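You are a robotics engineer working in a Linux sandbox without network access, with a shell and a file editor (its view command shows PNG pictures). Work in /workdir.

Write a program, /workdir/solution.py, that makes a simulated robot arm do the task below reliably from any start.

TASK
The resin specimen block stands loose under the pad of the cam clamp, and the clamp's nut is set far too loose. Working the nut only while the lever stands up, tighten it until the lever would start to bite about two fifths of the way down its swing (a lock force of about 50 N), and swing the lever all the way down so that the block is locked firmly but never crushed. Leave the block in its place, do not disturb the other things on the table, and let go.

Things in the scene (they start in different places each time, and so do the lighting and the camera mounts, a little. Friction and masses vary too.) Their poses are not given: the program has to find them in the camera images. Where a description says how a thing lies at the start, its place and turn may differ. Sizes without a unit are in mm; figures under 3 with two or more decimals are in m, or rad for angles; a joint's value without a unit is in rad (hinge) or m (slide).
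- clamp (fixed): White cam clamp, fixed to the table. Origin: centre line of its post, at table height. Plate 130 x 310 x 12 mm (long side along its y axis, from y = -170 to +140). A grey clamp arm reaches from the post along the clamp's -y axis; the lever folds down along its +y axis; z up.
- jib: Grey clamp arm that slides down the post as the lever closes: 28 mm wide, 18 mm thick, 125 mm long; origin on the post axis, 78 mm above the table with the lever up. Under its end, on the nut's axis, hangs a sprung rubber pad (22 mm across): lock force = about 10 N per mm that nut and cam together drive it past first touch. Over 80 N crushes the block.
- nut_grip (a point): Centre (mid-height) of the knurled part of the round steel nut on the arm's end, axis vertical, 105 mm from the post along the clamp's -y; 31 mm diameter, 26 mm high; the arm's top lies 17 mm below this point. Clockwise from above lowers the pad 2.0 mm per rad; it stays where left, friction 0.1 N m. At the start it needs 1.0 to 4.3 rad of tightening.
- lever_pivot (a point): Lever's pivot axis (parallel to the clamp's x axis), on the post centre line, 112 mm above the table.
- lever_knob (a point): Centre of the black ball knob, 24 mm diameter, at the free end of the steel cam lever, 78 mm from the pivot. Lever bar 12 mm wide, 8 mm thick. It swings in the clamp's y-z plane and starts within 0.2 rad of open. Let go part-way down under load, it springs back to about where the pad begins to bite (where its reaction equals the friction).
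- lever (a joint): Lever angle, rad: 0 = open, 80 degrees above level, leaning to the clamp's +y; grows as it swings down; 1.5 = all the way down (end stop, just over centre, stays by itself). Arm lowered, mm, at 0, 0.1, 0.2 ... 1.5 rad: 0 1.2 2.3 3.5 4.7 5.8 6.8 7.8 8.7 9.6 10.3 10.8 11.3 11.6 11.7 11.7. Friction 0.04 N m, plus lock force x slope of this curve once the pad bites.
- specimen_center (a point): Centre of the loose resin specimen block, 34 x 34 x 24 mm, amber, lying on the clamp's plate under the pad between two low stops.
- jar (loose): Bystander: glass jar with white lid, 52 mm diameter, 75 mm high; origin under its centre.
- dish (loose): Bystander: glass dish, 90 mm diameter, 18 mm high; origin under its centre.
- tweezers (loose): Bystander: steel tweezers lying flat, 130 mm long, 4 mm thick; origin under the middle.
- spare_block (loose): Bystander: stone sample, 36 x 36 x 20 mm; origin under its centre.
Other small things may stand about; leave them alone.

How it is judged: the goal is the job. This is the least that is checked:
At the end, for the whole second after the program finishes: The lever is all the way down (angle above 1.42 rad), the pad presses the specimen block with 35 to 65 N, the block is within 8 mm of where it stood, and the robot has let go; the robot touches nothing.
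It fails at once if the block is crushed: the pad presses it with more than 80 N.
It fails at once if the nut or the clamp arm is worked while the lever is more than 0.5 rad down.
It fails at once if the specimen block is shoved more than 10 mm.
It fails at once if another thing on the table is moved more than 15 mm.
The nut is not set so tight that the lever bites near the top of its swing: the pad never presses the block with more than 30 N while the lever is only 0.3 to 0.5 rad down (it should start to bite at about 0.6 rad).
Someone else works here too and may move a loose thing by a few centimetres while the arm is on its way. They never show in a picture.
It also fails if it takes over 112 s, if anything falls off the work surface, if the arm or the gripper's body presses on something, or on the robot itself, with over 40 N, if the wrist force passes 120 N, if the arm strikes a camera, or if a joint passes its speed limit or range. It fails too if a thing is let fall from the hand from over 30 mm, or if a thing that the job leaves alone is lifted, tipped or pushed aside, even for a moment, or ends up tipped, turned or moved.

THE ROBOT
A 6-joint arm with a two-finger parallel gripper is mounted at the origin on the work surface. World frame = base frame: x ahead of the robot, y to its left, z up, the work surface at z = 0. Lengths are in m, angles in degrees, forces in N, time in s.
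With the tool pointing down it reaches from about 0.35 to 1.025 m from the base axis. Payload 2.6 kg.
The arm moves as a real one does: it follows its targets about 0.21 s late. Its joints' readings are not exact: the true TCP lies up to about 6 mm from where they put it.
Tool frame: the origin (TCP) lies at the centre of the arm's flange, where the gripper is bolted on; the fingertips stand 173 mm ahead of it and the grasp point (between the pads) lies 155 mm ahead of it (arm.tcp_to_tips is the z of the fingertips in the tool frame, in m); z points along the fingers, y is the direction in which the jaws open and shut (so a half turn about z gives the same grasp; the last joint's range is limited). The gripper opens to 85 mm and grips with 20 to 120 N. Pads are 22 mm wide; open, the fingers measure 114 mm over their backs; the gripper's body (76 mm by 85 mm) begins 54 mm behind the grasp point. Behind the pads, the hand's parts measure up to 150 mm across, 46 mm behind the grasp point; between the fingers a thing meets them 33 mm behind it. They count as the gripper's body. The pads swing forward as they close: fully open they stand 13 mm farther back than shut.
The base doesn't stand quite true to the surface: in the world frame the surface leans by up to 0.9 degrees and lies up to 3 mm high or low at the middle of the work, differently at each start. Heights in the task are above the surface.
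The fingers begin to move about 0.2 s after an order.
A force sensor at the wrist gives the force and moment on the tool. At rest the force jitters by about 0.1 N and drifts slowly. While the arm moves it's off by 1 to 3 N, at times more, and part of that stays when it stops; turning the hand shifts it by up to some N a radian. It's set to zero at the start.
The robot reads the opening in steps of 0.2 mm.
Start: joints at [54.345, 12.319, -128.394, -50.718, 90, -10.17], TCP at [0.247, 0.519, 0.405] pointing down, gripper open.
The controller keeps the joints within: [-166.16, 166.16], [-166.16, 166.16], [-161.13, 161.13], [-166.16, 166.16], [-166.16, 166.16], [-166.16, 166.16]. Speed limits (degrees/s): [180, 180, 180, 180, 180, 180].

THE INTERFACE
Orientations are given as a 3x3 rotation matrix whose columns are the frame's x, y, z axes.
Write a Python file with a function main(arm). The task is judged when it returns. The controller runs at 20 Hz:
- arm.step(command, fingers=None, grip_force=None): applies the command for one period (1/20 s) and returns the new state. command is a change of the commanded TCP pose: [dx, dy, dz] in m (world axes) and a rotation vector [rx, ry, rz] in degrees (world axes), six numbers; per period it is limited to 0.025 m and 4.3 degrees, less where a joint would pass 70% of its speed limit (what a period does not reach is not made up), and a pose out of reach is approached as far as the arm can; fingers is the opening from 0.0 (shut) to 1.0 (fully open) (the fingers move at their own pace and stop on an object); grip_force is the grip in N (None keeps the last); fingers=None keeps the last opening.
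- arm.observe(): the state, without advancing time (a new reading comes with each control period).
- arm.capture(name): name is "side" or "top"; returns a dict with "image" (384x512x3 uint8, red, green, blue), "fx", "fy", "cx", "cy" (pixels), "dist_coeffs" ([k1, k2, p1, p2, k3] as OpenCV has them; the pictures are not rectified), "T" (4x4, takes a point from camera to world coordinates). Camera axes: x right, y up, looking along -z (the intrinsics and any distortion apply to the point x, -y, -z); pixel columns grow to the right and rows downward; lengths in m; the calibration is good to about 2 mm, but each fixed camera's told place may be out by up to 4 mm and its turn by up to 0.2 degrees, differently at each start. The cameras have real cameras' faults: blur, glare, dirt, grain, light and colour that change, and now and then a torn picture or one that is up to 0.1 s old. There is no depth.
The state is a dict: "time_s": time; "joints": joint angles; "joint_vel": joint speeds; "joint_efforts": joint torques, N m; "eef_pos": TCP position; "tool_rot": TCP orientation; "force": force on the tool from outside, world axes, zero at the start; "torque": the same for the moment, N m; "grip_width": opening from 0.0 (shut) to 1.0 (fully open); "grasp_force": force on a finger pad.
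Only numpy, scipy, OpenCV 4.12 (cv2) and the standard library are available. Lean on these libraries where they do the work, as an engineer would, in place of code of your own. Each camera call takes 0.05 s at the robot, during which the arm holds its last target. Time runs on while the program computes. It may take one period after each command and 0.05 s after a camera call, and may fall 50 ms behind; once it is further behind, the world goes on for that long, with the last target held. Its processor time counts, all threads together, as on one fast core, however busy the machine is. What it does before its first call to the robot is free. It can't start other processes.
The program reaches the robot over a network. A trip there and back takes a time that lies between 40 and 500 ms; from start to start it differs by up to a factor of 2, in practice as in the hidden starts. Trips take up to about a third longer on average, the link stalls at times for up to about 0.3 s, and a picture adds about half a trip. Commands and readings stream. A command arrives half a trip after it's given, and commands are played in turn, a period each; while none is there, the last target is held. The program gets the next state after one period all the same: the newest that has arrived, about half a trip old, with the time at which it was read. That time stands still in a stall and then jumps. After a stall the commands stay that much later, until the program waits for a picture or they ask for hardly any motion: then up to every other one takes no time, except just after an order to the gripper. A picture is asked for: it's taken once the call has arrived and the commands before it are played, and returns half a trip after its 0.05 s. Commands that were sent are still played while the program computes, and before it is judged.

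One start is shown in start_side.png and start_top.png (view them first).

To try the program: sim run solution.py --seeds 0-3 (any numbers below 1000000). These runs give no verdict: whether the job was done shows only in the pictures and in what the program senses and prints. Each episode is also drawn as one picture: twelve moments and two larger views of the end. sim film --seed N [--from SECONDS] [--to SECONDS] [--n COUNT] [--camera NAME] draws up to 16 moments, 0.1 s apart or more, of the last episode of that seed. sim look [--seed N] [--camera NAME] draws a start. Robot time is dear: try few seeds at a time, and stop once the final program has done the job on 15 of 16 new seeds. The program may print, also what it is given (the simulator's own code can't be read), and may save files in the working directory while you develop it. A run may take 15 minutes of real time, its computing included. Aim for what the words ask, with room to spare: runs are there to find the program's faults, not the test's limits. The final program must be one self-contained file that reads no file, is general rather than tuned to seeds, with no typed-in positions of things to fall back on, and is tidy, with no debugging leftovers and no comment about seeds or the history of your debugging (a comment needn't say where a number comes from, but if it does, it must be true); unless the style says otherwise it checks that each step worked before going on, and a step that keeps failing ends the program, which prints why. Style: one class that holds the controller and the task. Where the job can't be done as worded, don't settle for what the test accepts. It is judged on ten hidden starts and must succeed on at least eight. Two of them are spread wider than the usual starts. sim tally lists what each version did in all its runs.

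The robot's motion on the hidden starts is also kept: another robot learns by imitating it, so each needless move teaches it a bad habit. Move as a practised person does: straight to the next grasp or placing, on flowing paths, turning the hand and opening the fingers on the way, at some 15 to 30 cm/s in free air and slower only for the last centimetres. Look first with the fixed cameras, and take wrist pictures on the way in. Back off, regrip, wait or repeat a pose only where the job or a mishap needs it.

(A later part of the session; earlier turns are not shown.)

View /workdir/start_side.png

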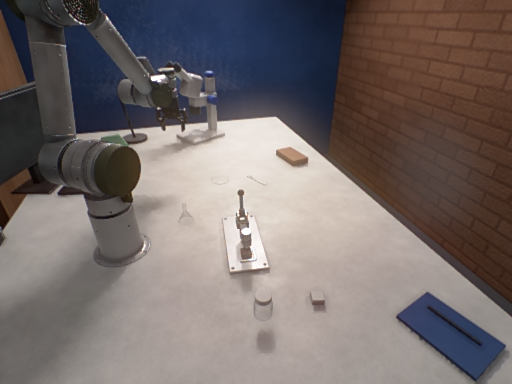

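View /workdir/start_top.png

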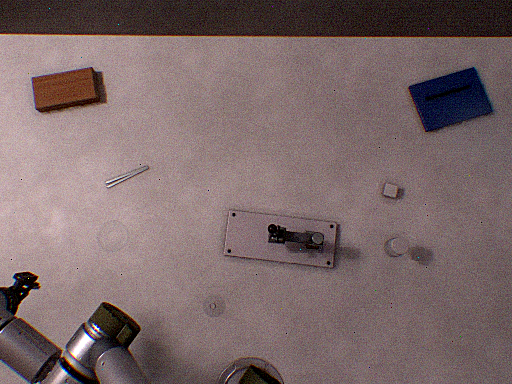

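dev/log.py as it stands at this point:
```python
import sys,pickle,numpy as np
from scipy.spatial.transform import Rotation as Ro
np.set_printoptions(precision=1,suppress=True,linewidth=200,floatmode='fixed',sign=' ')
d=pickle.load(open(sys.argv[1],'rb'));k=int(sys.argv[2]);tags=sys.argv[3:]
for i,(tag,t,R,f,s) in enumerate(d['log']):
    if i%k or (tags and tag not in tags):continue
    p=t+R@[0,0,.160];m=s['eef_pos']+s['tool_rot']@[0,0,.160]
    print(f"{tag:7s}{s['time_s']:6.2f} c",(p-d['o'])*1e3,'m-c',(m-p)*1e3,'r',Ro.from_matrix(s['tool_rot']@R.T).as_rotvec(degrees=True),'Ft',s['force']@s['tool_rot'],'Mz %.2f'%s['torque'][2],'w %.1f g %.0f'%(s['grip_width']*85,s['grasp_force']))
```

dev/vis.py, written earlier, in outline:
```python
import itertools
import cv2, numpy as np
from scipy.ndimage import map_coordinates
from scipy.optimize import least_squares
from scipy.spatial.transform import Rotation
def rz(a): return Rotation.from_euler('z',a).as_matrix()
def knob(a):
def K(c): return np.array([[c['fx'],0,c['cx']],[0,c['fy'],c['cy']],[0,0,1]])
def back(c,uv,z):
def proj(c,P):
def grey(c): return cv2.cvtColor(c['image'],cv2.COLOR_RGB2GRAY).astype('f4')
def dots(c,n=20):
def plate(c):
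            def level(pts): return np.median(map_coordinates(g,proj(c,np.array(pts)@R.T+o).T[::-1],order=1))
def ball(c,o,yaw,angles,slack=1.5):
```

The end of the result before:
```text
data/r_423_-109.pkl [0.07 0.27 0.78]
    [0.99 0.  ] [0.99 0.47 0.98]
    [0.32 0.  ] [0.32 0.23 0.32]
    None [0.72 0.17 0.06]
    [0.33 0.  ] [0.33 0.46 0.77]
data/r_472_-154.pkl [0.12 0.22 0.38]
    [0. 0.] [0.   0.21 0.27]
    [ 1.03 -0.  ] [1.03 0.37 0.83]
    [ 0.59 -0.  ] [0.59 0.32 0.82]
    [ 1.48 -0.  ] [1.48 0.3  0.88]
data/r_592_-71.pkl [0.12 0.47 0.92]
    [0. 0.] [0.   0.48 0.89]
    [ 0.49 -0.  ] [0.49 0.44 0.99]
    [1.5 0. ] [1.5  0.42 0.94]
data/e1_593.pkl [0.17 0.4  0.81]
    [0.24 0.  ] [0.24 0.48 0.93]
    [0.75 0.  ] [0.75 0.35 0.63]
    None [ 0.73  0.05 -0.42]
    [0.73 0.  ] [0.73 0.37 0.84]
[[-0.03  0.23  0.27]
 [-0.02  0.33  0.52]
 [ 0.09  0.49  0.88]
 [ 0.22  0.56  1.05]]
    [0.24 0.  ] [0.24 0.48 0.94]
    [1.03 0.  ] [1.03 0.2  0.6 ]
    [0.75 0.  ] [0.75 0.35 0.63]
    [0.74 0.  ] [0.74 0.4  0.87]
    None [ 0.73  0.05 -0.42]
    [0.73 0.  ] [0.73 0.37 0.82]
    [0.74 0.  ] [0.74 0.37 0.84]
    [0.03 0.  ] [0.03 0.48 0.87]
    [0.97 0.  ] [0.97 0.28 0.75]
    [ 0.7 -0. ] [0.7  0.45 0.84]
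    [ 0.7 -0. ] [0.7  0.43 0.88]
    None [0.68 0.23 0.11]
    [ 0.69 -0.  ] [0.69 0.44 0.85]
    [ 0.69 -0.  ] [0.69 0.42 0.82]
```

```bash
cd /workdir; cat solution.py dev/harness.py dev/job_run.py > dev/run.py; sim run dev/run.py --seeds 168,152,167,132 2>&1 | grep -v "let_go\|drawn"
```

```text
seed 168: ran (48.91 s)
  peaks (forces smoothed over 0.04 s; joint_speed as a share of its limit): {'wrist_N': 42.67, 'joint_speed': 0.67}
  printed:
      locate_clamp         0.0-  0.0 lever 0.070 off [0. 0.] F 0 
      turn_nut             5.3-  9.2 lever 0.000 off [-1.4 -4.5] F 43 
      try_lever           12.0- 15.5 lever 0.985 off [-1.4 -4.5] F 19 (np.float64(21.274413142282892), np.False_)
    Nut at 2.10 rad: lever rests at 0.99 rad, lock force about 21 N.
      raise_lever         15.5- 19.6 lever 0.045 off [-1.4 -4.5] F 23 
      turn_nut            22.1- 25.3 lever 0.000 off [-1.4 -5. ] F 22 
      try_lever           27.1- 30.6 lever 0.765 off [-1.4 -5. ] F 23 (np.float64(37.05139979970533), np.True_)
    Nut at 3.53 rad: lever rests at 0.77 rad, lock force about 37 N.
      raise_lever         30.6- 34.6 lever 0.053 off [-1.4 -5. ] F 22 
      turn_nut            36.5- 38.9 lever 0.000 off [-1.5 -4.7] F 32 
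      close_lever         40.7- 46.4 lever 1.527 off [-1.5 -4.7] F 22 
    Lever locked; lock force about 50 N.
    r_423_-109 lean -29 slope [ 0.   -0.6   0.06] J -160.0 120.0 pics 8
seed 152: ran (11.63 s)
  peaks (forces smoothed over 0.04 s; joint_speed as a share of its limit): {'wrist_N': 53.46, 'joint_speed': 0.31}
  printed:
      locate_clamp         0.0-  0.0 lever 0.120 off [0. 0.] F 0 
    Stopped: the nut slipped out of the fingers.
    r_472_-154 lean -9 slope [ 0.    0.45 -0.06] J -141.0 115.0 pics 2
seed 167: ran (30.16 s)
  peaks (forces smoothed over 0.04 s; joint_speed as a share of its limit): {'wrist_N': 28.85, 'joint_speed': 0.46}
  printed:
      locate_clamp         0.0-  0.0 lever 0.070 off [0. 0.] F 0 
      turn_nut             4.3-  8.4 lever 0.000 off [-1.2 -1.4] F 26 
      try_lever           10.4- 13.1 lever 0.500 off [-1.2 -1.4] F 18 (np.float64(62.84492783546063), np.True_)
    Nut at 2.10 rad: lever rests at 0.50 rad, lock force about 63 N.
      raise_lever         13.1- 16.8 lever 0.035 off [-1.2 -1.4] F 15 
      turn_nut            18.6- 20.9 lever 0.000 off [-1.4 -1.6] F 25 
      close_lever         22.7- 27.8 lever 1.529 off [-1.4 -1.6] F 27 
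    Lever locked; lock force about 50 N.
    r_424_98 lean 1 slope [-0.23 -0.6   0.06] J -155.0 120.0 pics 8
seed 132: ran (29.28 s)
  peaks (forces smoothed over 0.04 s; joint_speed as a share of its limit): {'wrist_N': 31.73, 'joint_speed': 0.44}
  printed:
      locate_clamp         0.0-  0.0 lever 0.080 off [0. 0.] F 0 
      turn_nut             4.0-  7.7 lever 0.000 off [-0.8  0. ] F 30 
      try_lever           10.1- 12.6 lever 0.505 off [-0.8  0. ] F 33 (np.float64(62.31007501234288), np.True_)
    Nut at 2.09 rad: lever rests at 0.51 rad, lock force about 62 N.
      raise_lever         12.6- 16.1 lever 0.053 off [-0.8  0. ] F 17 
      turn_nut            17.8- 19.9 lever 0.000 off [-0.9 -0.1] F 27 
      close_lever         21.8- 27.2 lever 1.538 off [-0.9 -0.1] F 33 
    Lever locked; lock force about 50 N.
    r_414_157 lean -15 slope [ 0. -0.  0.] J -151.0 120.0 pics 6
4 run
```

```bash
cd /workdir; python3 dev/log.py data/r_472_-154.pkl 2 turn_nu | awk '$2>5.7'; python3 dev/log.py data/r_423_-109.pkl 2 turn_nu | awk '$2>5.9 && $2<9.3 || $2>22.5 && $2<25.4'; python3 - <<'E'
import pickle,numpy as np
np.set_printoptions(precision=1,suppress=True,linewidth=200)
d=pickle.load(open('data/r_423_-109.pkl','rb'))
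for l in d['log']:
    if abs(l[4]['joint_vel']).max()>90: print(l[0],l[4]['time_s'],l[4]['joint_vel'])
E
```

```text
turn_nu  5.74 c [ -15.2 -103.9  117.4] m-c [ 0.3 -0.8 -4.7] r [-0.0 -0.0 -0.1] Ft [-3.6  6.1  1.2] Mz 0.20 w 47.3 g 0
turn_nu  5.84 c [ -15.2 -103.9  117.4] m-c [ 0.1 -0.7 -4.4] r [-0.0  0.0 -0.1] Ft [-3.8  6.3  0.9] Mz 0.18 w 32.2 g 0
turn_nu  5.94 c [ -15.0 -103.9  117.4] m-c [ 0.1 -0.1 -3.2] r [ 0.2 -0.0 -0.1] Ft [ 3.5  1.9  9.9] Mz 0.20 w 29.8 g 26
turn_nu  6.04 c [ -14.9 -104.0  117.4] m-c [-0.0 -0.0 -2.2] r [ 0.1 -0.0  0.2] Ft [  4.9   2.6  12.4] Mz 0.20 w 29.8 g 26
turn_nu  6.14 c [ -15.0 -104.0  117.4] m-c [-0.0  0.0 -2.1] r [ 0.1  0.0  1.9] Ft [  7.4   3.1  14.8] Mz 0.17 w 29.8 g 26
turn_nu  6.24 c [ -15.0 -104.0  117.3] m-c [-0.0  0.0 -2.0] r [ 0.2  0.0  5.6] Ft [  8.4   2.8  15.2] Mz 0.22 w 29.8 g 26
turn_nu  6.33 c [ -15.0 -103.9  117.3] m-c [ 0.0  0.1 -2.0] r [  0.2   0.0  10.4] Ft [  8.9   2.2  15.8] Mz 0.31 w 29.8 g 26
turn_nu  6.44 c [ -14.9 -103.8  117.2] m-c [ 0.1  0.2 -1.9] r [ 0.2 -0.0 14.0] Ft [  8.7   0.7  15.2] Mz 0.33 w 29.8 g 26
turn_nu  6.54 c [ -14.7 -103.5  117.2] m-c [ 0.1  0.2 -1.9] r [ 0.2 -0.1 16.2] Ft [ 8.7 -2.5 15.8] Mz 0.36 w 29.8 g 26
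turn_nu  6.64 c [ -13.9 -102.9  117.1] m-c [-0.2  0.0 -1.8] r [ 0.3 -0.2 17.2] Ft [ 9.3 -5.1 17.2] Mz 0.37 w 29.8 g 25
turn_nu  6.74 c [ -12.7 -102.2  117.0] m-c [-0.8 -0.2 -1.6] r [ 0.4 -0.3 17.7] Ft [10.3 -8.5 18.6] Mz 0.37 w 29.8 g 25
turn_nu  6.84 c [ -11.5 -101.5  116.9] m-c [-1.3 -0.3 -1.4] r [ 0.4 -0.4 17.9] Ft [ 12.2 -11.6  21.3] Mz 0.38 w 29.8 g 25
turn_nu  6.94 c [ -10.5 -101.1  116.8] m-c [-1.8 -0.2 -1.1] r [ 0.4 -0.4 17.9] Ft [ 11.6 -12.9  21.9] Mz 0.41 w 29.8 g 25
turn_nu  7.04 c [  -9.6 -100.6  116.7] m-c [-2.1  0.2 -0.9] r [ 0.4 -0.4 18.0] Ft [ 10.9 -14.5  20.9] Mz 0.41 w 29.8 g 23
turn_nu  7.14 c [  -8.8 -100.1  116.5] m-c [-2.0  0.2 -0.7] r [ 0.3 -0.4 18.0] Ft [  9.1 -14.8  21.9] Mz 0.45 w 29.6 g 23
turn_nu  7.24 c [ -7.7 -99.8 116.4] m-c [-2.1  0.3 -0.5] r [ 0.3 -0.4 18.0] Ft [  7.7 -15.3  22.9] Mz 0.45 w 29.6 g 23
turn_nu  7.34 c [ -6.7 -99.6 116.3] m-c [-2.2  0.7 -0.2] r [ 0.3 -0.4 18.0] Ft [  6.5 -17.0  25.2] Mz 0.46 w 29.6 g 24
turn_nu  7.44 c [ -5.7 -99.5 116.1] m-c [-2.1  1.0  0.1] r [ 0.3 -0.4 18.0] Ft [  4.5 -18.0  26.2] Mz 0.46 w 29.5 g 24
turn_nu  7.54 c [ -4.6 -99.3 115.9] m-c [-2.1  1.3  0.5] r [ 0.3 -0.4 18.0] Ft [  1.7 -19.8  27.5] Mz 0.48 w 29.3 g 24
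turn_nu  7.64 c [ -3.5 -99.1 115.7] m-c [-2.0  1.6  0.8] r [ 0.4 -0.5 18.0] Ft [ -1.1 -21.1  29.0] Mz 0.48 w 29.0 g 24
turn_nu  7.73 c [ -2.3 -99.0 115.5] m-c [-1.9  1.9  1.1] r [ 0.4 -0.6 18.5] Ft [ -4.0 -20.7  28.7] Mz 0.51 w 28.7 g 24
turn_nu  7.84 c [ -1.0 -98.9 115.3] m-c [-1.6  2.1  1.4] r [ 0.4 -0.6 18.1] Ft [ -6.0 -21.8  29.0] Mz 0.52 w 28.2 g 24
turn_nu  7.94 c [  0.3 -99.1 115.0] m-c [-1.4  2.3  1.8] r [ 0.4 -0.7 18.1] Ft [-10.0 -22.8  29.0] Mz 0.54 w 27.7 g 24
turn_nu  8.04 c [  1.8 -99.2 114.8] m-c [-1.0  2.7  2.1] r [ 0.4 -0.8 18.1] Ft [-13.2 -23.2  29.3] Mz 0.52 w 26.8 g 25
turn_nu  8.14 c [  3.4 -99.4 114.6] m-c [-0.8  2.8  2.5] r [ 0.3 -0.9 18.1] Ft [-16.8 -23.7  29.6] Mz 0.52 w 25.6 g 25
turn_nu  8.24 c [  4.9 -99.7 114.4] m-c [-0.5  2.7  2.9] r [ 0.3 -1.0 17.7] Ft [-20.1 -24.1  31.1] Mz 0.54 w 24.4 g 26
turn_nu  8.34 c [   6.4 -100.0  114.1] m-c [-0.1  2.4  3.3] r [ 0.2 -1.0 15.7] Ft [-22.7 -24.7  31.9] Mz 0.52 w 23.1 g 26
turn_nu  8.44 c [   7.7 -100.3  113.9] m-c [ 0.3  1.8  3.7] r [ 0.2 -1.0 11.8] Ft [-24.0 -24.9  32.2] Mz 0.51 w 21.6 g 26
turn_nu  8.54 c [   8.9 -100.5  113.6] m-c [ 0.9  0.9  4.5] r [ 0.1 -1.1  7.2] Ft [-23.6 -19.4  25.7] Mz 0.44 w 19.9 g 25
turn_nu  5.96 c [ 49.6 -93.7 116.9] m-c [-0.7 -1.6 -3.4] r [-0.4  0.3 -0.2] Ft [  6.2  12.6   5.7] Mz -0.08 w 30.0 g 27
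turn_nu  6.05 c [ 49.1 -94.9 116.9] m-c [-0.2 -0.4 -2.6] r [-0.4  0.3 -0.1] Ft [  7.9  11.5   8.1] Mz -0.10 w 30.0 g 27
turn_nu  6.16 c [ 49.0 -95.2 117.0] m-c [-0.1 -0.1 -2.1] r [-0.4  0.3  0.7] Ft [  8.5  12.0   8.6] Mz -0.07 w 30.0 g 27
turn_nu  6.26 c [ 48.9 -95.3 117.0] m-c [-0.0 -0.0 -2.1] r [-0.4  0.3  3.5] Ft [ 10.1  12.0  10.0] Mz -0.08 w 30.0 g 26
turn_nu  6.35 c [ 48.9 -95.3 117.0] m-c [-0.1 -0.1 -2.1] r [-0.3  0.3  8.1] Ft [ 9.9  9.3  9.8] Mz -0.05 w 30.0 g 26
turn_nu  6.45 c [ 48.8 -95.3 117.0] m-c [-0.0 -0.1 -2.1] r [-0.2  0.3 13.5] Ft [ 9.5  6.8  9.7] Mz -0.03 w 30.0 g 26
turn_nu  6.56 c [ 48.8 -95.4 117.0] m-c [-0.0 -0.0 -2.2] r [-0.2  0.3 17.8] Ft [ 9.5  4.7  9.8] Mz 0.07 w 30.0 g 26
turn_nu  6.66 c [ 48.8 -95.4 117.0] m-c [ 0.1  0.1 -2.1] r [-0.1  0.2 20.6] Ft [  9.3   3.1  10.2] Mz 0.05 w 30.0 g 26
turn_nu  6.76 c [ 48.8 -95.3 117.0] m-c [ 0.1  0.1 -2.1] r [-0.1  0.2 22.0] Ft [ 10.5   1.8  10.3] Mz 0.06 w 30.0 g 26
turn_nu  6.86 c [ 49.1 -95.1 117.0] m-c [ 0.0  0.1 -2.1] r [-0.1  0.2 22.7] Ft [ 11.2   0.3  11.8] Mz 0.06 w 30.0 g 26
turn_nu  6.96 c [ 49.5 -94.8 117.0] m-c [-0.2 -0.0 -2.1] r [-0.0  0.1 22.9] Ft [11.5 -1.5 12.1] Mz 0.05 w 30.0 g 26
turn_nu  7.06 c [ 49.9 -94.6 117.0] m-c [-0.4 -0.1 -2.0] r [-0.0  0.1 23.0] Ft [12.6 -3.7 12.7] Mz 0.06 w 29.8 g 26
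turn_nu  7.16 c [ 50.3 -94.4 116.9] m-c [-0.6 -0.1 -2.0] r [  0.0   0.1  23.1] Ft [13.1 -6.2 14.3] Mz 0.07 w 29.8 g 26
turn_nu  7.26 c [ 50.6 -94.3 116.9] m-c [-0.7 -0.1 -1.9] r [  0.0   0.0  23.1] Ft [13.7 -9.0 15.8] Mz 0.06 w 29.8 g 26
turn_nu  7.35 c [ 50.9 -94.3 116.8] m-c [-0.8 -0.0 -1.8] r [ 0.1 -0.0 23.5] Ft [ 13.1 -11.9  17.4] Mz 0.05 w 29.8 g 26
turn_nu  7.46 c [ 51.1 -94.3 116.7] m-c [-0.8  0.0 -1.6] r [ 0.1 -0.1 23.0] Ft [ 13.5 -15.4  18.1] Mz 0.06 w 29.8 g 26
turn_nu  7.56 c [ 51.4 -94.3 116.6] m-c [-0.8  0.1 -1.5] r [ 0.1 -0.1 22.9] Ft [ 13.0 -19.6  19.5] Mz 0.07 w 29.8 g 26
turn_nu  7.65 c [ 51.6 -94.3 116.5] m-c [-0.8  0.2 -1.3] r [ 0.1 -0.1 23.4] Ft [ 11.5 -22.5  21.3] Mz 0.06 w 29.8 g 26
turn_nu  7.76 c [ 51.9 -94.4 116.4] m-c [-0.8  0.2 -1.2] r [ 0.1 -0.2 22.9] Ft [  9.0 -23.1  21.4] Mz 0.06 w 29.8 g 26
turn_nu  7.85 c [ 52.2 -94.5 116.3] m-c [-0.8  0.3 -1.0] r [ 0.2 -0.2 23.3] Ft [  6.5 -24.1  22.2] Mz 0.08 w 29.8 g 26
turn_nu  7.96 c [ 52.4 -94.7 116.1] m-c [-0.7  0.4 -0.8] r [ 0.2 -0.2 22.9] Ft [  3.6 -25.1  24.1] Mz 0.07 w 29.8 g 26
turn_nu  8.06 c [ 52.6 -94.9 116.0] m-c [-0.7  0.5 -0.6] r [ 0.2 -0.2 22.9] Ft [  0.9 -25.7  25.3] Mz 0.05 w 29.8 g 26
turn_nu  8.16 c [ 52.8 -95.1 115.8] m-c [-0.6  0.5 -0.4] r [ 0.2 -0.2 22.9] Ft [ -1.8 -25.6  26.0] Mz 0.06 w 29.8 g 26
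turn_nu  8.26 c [ 53.0 -95.3 115.6] m-c [-0.6  0.6 -0.2] r [ 0.2 -0.2 22.7] Ft [ -4.1 -26.3  27.6] Mz 0.06 w 29.8 g 25
turn_nu  8.36 c [ 53.2 -95.5 115.4] m-c [-0.5  0.6  0.1] r [ 0.2 -0.2 21.7] Ft [ -6.3 -25.0  28.6] Mz 0.05 w 29.8 g 25
turn_nu  8.45 c [ 53.3 -95.6 115.2] m-c [-0.4  0.6  0.3] r [ 0.2 -0.2 19.1] Ft [ -8.7 -25.4  29.9] Mz 0.05 w 29.8 g 25
turn_nu  8.56 c [ 53.4 -95.7 114.9] m-c [-0.3  0.5  0.6] r [ 0.2 -0.2 13.9] Ft [-11.3 -24.8  31.5] Mz 0.06 w 29.8 g 25
turn_nu  8.65 c [ 53.4 -95.8 114.8] m-c [-0.2  0.3  0.8] r [ 0.2 -0.2  9.2] Ft [-12.9 -23.7  33.0] Mz 0.06 w 29.8 g 25
turn_nu  8.76 c [ 53.4 -95.8 114.8] m-c [ 0.0  0.1  0.7] r [ 0.1 -0.2  4.7] Ft [-13.2 -21.7  29.0] Mz 0.05 w 29.8 g 25
turn_nu  8.85 c [ 53.4 -95.8 114.8] m-c [ 0.1 -0.0  0.6] r [ 0.1 -0.2  2.3] Ft [-13.4 -19.4  26.1] Mz 0.03 w 29.8 g 25
turn_nu  8.96 c [ 53.4 -95.8 114.8] m-c [ 0.2 -0.1  0.5] r [ 0.1 -0.2  0.8] Ft [-12.8 -18.2  22.9] Mz 0.03 w 29.8 g 26
turn_nu  9.05 c [ 53.4 -95.8 114.8] m-c [-0.5 -0.7  0.5] r [-0.0 -0.1  0.3] Ft [ 4.8 -5.1 -0.3] Mz -0.08 w 32.2 g 0
turn_nu  9.16 c [ 53.4 -95.8 114.8] m-c [-0.8 -0.3  0.5] r [ 0.0 -0.1 -0.0] Ft [ 2.6 -1.5  0.5] Mz -0.08 w 47.9 g 0
turn_nu 22.59 c [ 51.0 -96.9 116.5] m-c [-1.4  1.1 -4.3] r [ 0.5  0.2 -0.0] Ft [ 0.8  1.3  0.7] Mz 0.01 w 53.4 g 0
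turn_nu 22.69 c [ 51.0 -96.9 116.5] m-c [-1.4  1.0 -4.3] r [ 0.5  0.2 -0.0] Ft [ 0.6  1.2  0.4] Mz 0.01 w 38.5 g 0
turn_nu 22.78 c [ 50.5 -97.1 116.5] m-c [-0.5 -0.5 -3.0] r [ 0.3  0.1 -0.1] Ft [  4.7  13.0   8.6] Mz 0.05 w 29.8 g 28
turn_nu 22.89 c [ 50.2 -97.4 116.6] m-c [-0.1 -0.1 -2.0] r [ 0.3  0.2 -0.0] Ft [  3.0  11.9   9.6] Mz 0.03 w 29.8 g 28
turn_nu 22.99 c [ 50.2 -97.6 116.6] m-c [-0.0 -0.0 -1.9] r [ 0.3  0.2  0.8] Ft [  4.6  14.1  13.3] Mz 0.05 w 29.8 g 28
turn_nu 23.09 c [ 50.1 -97.6 116.5] m-c [-0.0 -0.0 -1.8] r [ 0.4  0.2  3.6] Ft [  5.2  14.7  14.8] Mz 0.03 w 29.8 g 28
turn_nu 23.19 c [ 50.1 -97.6 116.5] m-c [-0.0 -0.0 -1.7] r [ 0.4  0.2  8.2] Ft [  6.6  13.9  15.8] Mz 0.03 w 29.8 g 28
turn_nu 23.29 c [ 50.1 -97.6 116.4] m-c [-0.0 -0.0 -1.7] r [  0.4   0.1  13.7] Ft [  7.3  13.3  16.1] Mz 0.02 w 29.8 g 28
turn_nu 23.39 c [ 50.1 -97.6 116.3] m-c [-0.0 -0.0 -1.6] r [  0.4   0.1  18.0] Ft [  7.3  12.7  15.5] Mz 0.05 w 29.8 g 28
turn_nu 23.49 c [ 50.0 -97.6 116.3] m-c [ 0.0  0.0 -1.5] r [  0.5   0.1  20.8] Ft [  7.5  12.2  14.8] Mz 0.07 w 29.8 g 28
turn_nu 23.57 c [ 50.0 -97.6 116.2] m-c [ 0.0  0.0 -1.5] r [  0.5   0.1  23.0] Ft [  7.9  10.9  14.5] Mz 0.07 w 29.8 g 28
turn_nu 23.68 c [ 50.1 -97.4 116.2] m-c [ 0.0 -0.0 -1.5] r [  0.5   0.0  23.3] Ft [  8.7  10.1  13.6] Mz 0.05 w 29.8 g 28
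turn_nu 23.77 c [ 50.1 -97.2 116.1] m-c [-0.0 -0.1 -1.5] r [  0.5   0.0  24.0] Ft [  8.4   8.1  13.5] Mz 0.07 w 29.8 g 28
turn_nu 23.89 c [ 50.1 -97.0 116.1] m-c [-0.0 -0.2 -1.5] r [ 0.6 -0.0 23.2] Ft [  8.7   7.9  13.2] Mz 0.07 w 29.8 g 28
turn_nu 23.99 c [ 50.2 -96.9 116.1] m-c [-0.1 -0.2 -1.4] r [ 0.6 -0.0 23.2] Ft [  8.1   6.5  12.9] Mz 0.06 w 29.8 g 28
turn_nu 24.09 c [ 50.3 -96.8 116.1] m-c [-0.1 -0.3 -1.4] r [ 0.6 -0.1 23.2] Ft [  8.1   5.4  14.5] Mz 0.06 w 29.8 g 28
turn_nu 24.19 c [ 50.4 -96.7 116.0] m-c [-0.1 -0.3 -1.3] r [ 0.6 -0.1 23.2] Ft [  7.0   4.2  16.0] Mz 0.06 w 29.8 g 27
turn_nu 24.29 c [ 50.5 -96.6 115.9] m-c [-0.2 -0.3 -1.1] r [ 0.6 -0.1 23.2] Ft [  7.1   3.9  18.0] Mz 0.05 w 29.8 g 27
turn_nu 24.39 c [ 50.6 -96.5 115.8] m-c [-0.2 -0.3 -1.0] r [ 0.6 -0.2 23.1] Ft [  6.2   2.9  18.9] Mz 0.06 w 29.8 g 27
turn_nu 24.49 c [ 50.7 -96.5 115.7] m-c [-0.2 -0.3 -0.9] r [ 0.6 -0.2 22.2] Ft [  4.5   2.6  18.7] Mz 0.06 w 29.8 g 27
turn_nu 24.58 c [ 50.8 -96.4 115.6] m-c [-0.2 -0.2 -0.9] r [ 0.5 -0.2 19.8] Ft [  2.5   2.1  16.3] Mz 0.07 w 29.8 g 27
turn_nu 24.69 c [ 50.9 -96.4 115.6] m-c [-0.1 -0.2 -0.9] r [ 0.5 -0.3 14.7] Ft [-0.4  2.5 14.0] Mz 0.07 w 29.8 g 28
turn_nu 24.79 c [ 50.9 -96.5 115.6] m-c [-0.1 -0.1 -0.9] r [ 0.5 -0.3  9.5] Ft [-0.9  2.2 12.5] Mz 0.07 w 29.8 g 28
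turn_nu 24.89 c [ 50.9 -96.5 115.6] m-c [ 0.0 -0.1 -1.0] r [ 0.5 -0.3  5.3] Ft [-2.7  2.6 10.9] Mz 0.05 w 29.8 g 28
turn_nu 24.99 c [ 50.9 -96.5 115.6] m-c [ 0.1 -0.1 -1.0] r [ 0.5 -0.3  2.5] Ft [-3.5  3.5  9.3] Mz 0.05 w 29.8 g 28
turn_nu 25.09 c [ 50.9 -96.5 115.6] m-c [ 0.1 -0.1 -1.1] r [ 0.5 -0.3  1.2] Ft [-4.1  3.7  8.3] Mz 0.06 w 29.8 g 28
turn_nu 25.19 c [ 50.9 -96.5 115.6] m-c [ 0.8 -0.8 -0.3] r [ 0.4 -0.4  0.5] Ft [ 0.6  1.5  1.1] Mz -0.07 w 33.3 g 0
turn_nu 25.29 c [ 50.9 -96.5 115.6] m-c [ 2.2 -1.7  1.4] r [ 0.2 -0.7  0.2] Ft [ 1.4  0.8  1.0] Mz -0.06 w 47.9 g 0
raise_l 16.9417 [ -3.8  44.6 -17.7 -95.8   9.1 -29.3]
raise_l 32.0833 [ -5.1  36.4 -17.7 -93.1   7.9 -30.7]
raise_l 32.1333 [ -7.3  40.5 -17.5 -94.2  11.1 -34.9]
let_go_ 46.175 [ 11.7 -59.    7.2  92.1  -8.2  29.3]
let_go_ 46.2333 [ 11.7 -66.9  10.3 105.6  -7.   30.6]
let_go_ 46.2833 [ 11.4 -69.2  12.8 113.1  -6.   31.3]
let_go_ 46.3333 [ 11.1 -69.2  15.5 118.1  -5.   32.1]
let_go_ 46.3833 [ 10.9 -67.3  18.  119.9  -4.1  32.4]
let_go_ 46.4333 [ 10.5 -63.3  20.  117.   -3.2  31.8]
```

```bash
cd /workdir; cat > dev/side.py <<'E'
import sys;sys.path.insert(0,'dev')
from vis import *
import pickle
F={'e1_593':(.5,-4,1),'e1_656':(4,-7.5,1),'r_416_-111':(-.2,-5,0),'r_545_-87':(0,-1,0),'r_592_-71':(6.9,1.8,0),'r_494_42':(1.4,4,0),'r_472_-154':(8.5,-5,0),'r_424_98':(-1.4,-1.6,0),'r_423_-109':(-1.4,-5,0),'r_414_157':(-.9,0,0)}
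for f,(x,y,w) in F.items():
    d=pickle.load(open(f'data/{f}.pkl','rb'));c=[c for t,n,c in d['pics'] if n=='side'][0];R=rz(d['yaw'])
    off=np.array([x,y,0]) if w else R@[x,y,0]
    g=cv2.GaussianBlur(grey(c),(0,0),.7);dog=cv2.GaussianBlur(g,(0,0),2)-g
    uv=proj(c,SCREWS@R.T+d['o']);s=np.arange(-4,4,.1);S=np.stack(np.meshgrid(s,s),-1).reshape(-1,2)
    sc=map_coordinates(dog,(uv[None]+S[:,None]).transpose(2,0,1)[::-1],order=3).sum(1);sh=S[sc.argmax()]
    v=d['o']-c['T'][:3,3];v[2]=0;v/=np.linalg.norm(v);n=np.array([v[1],-v[0],0])
    dn=(back(c,uv+sh,.013)-back(c,uv,.013)).mean(0)*1e3
    print(f,'felt lateral %.1f  side lateral %.1f | felt world'%(off@n,dn@n),off[:2].round(1),sh.round(1))
E
python3 dev/side.py
```

```text
e1_593 felt lateral 2.0  side lateral -1.5 | felt world [ 0.5 -4. ] [-0.4  0.4]
e1_656 felt lateral 6.6  side lateral 4.4 | felt world [ 4.  -7.5] [1.  1.5]
r_416_-111 felt lateral 0.0  side lateral 3.5 | felt world [-1.2 -4.8] [1.  0.1]
r_545_-87 felt lateral 0.1  side lateral 1.1 | felt world [-0.3 -1. ] [0.3 0.2]
r_592_-71 felt lateral 7.0  side lateral -4.2 | felt world [ 5.9 -4.1] [-1.3  3.9]
r_494_42 felt lateral 2.7  side lateral -2.7 | felt world [3.5 2.4] [-0.7  0.1]
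r_472_-154 felt lateral 9.3  side lateral 6.0 | felt world [ 7.7 -6.2] [1.8 0.9]
r_424_98 felt lateral -0.8  side lateral -2.3 | felt world [-1.2 -1.7] [-0.6 -0.6]
r_423_-109 felt lateral 2.5  side lateral -2.5 | felt world [ 1.2 -5.1] [-0.7  1.2]
r_414_157 felt lateral -0.5  side lateral -6.4 | felt world [-0.6 -0.7] [-1.6 -1.3]
```

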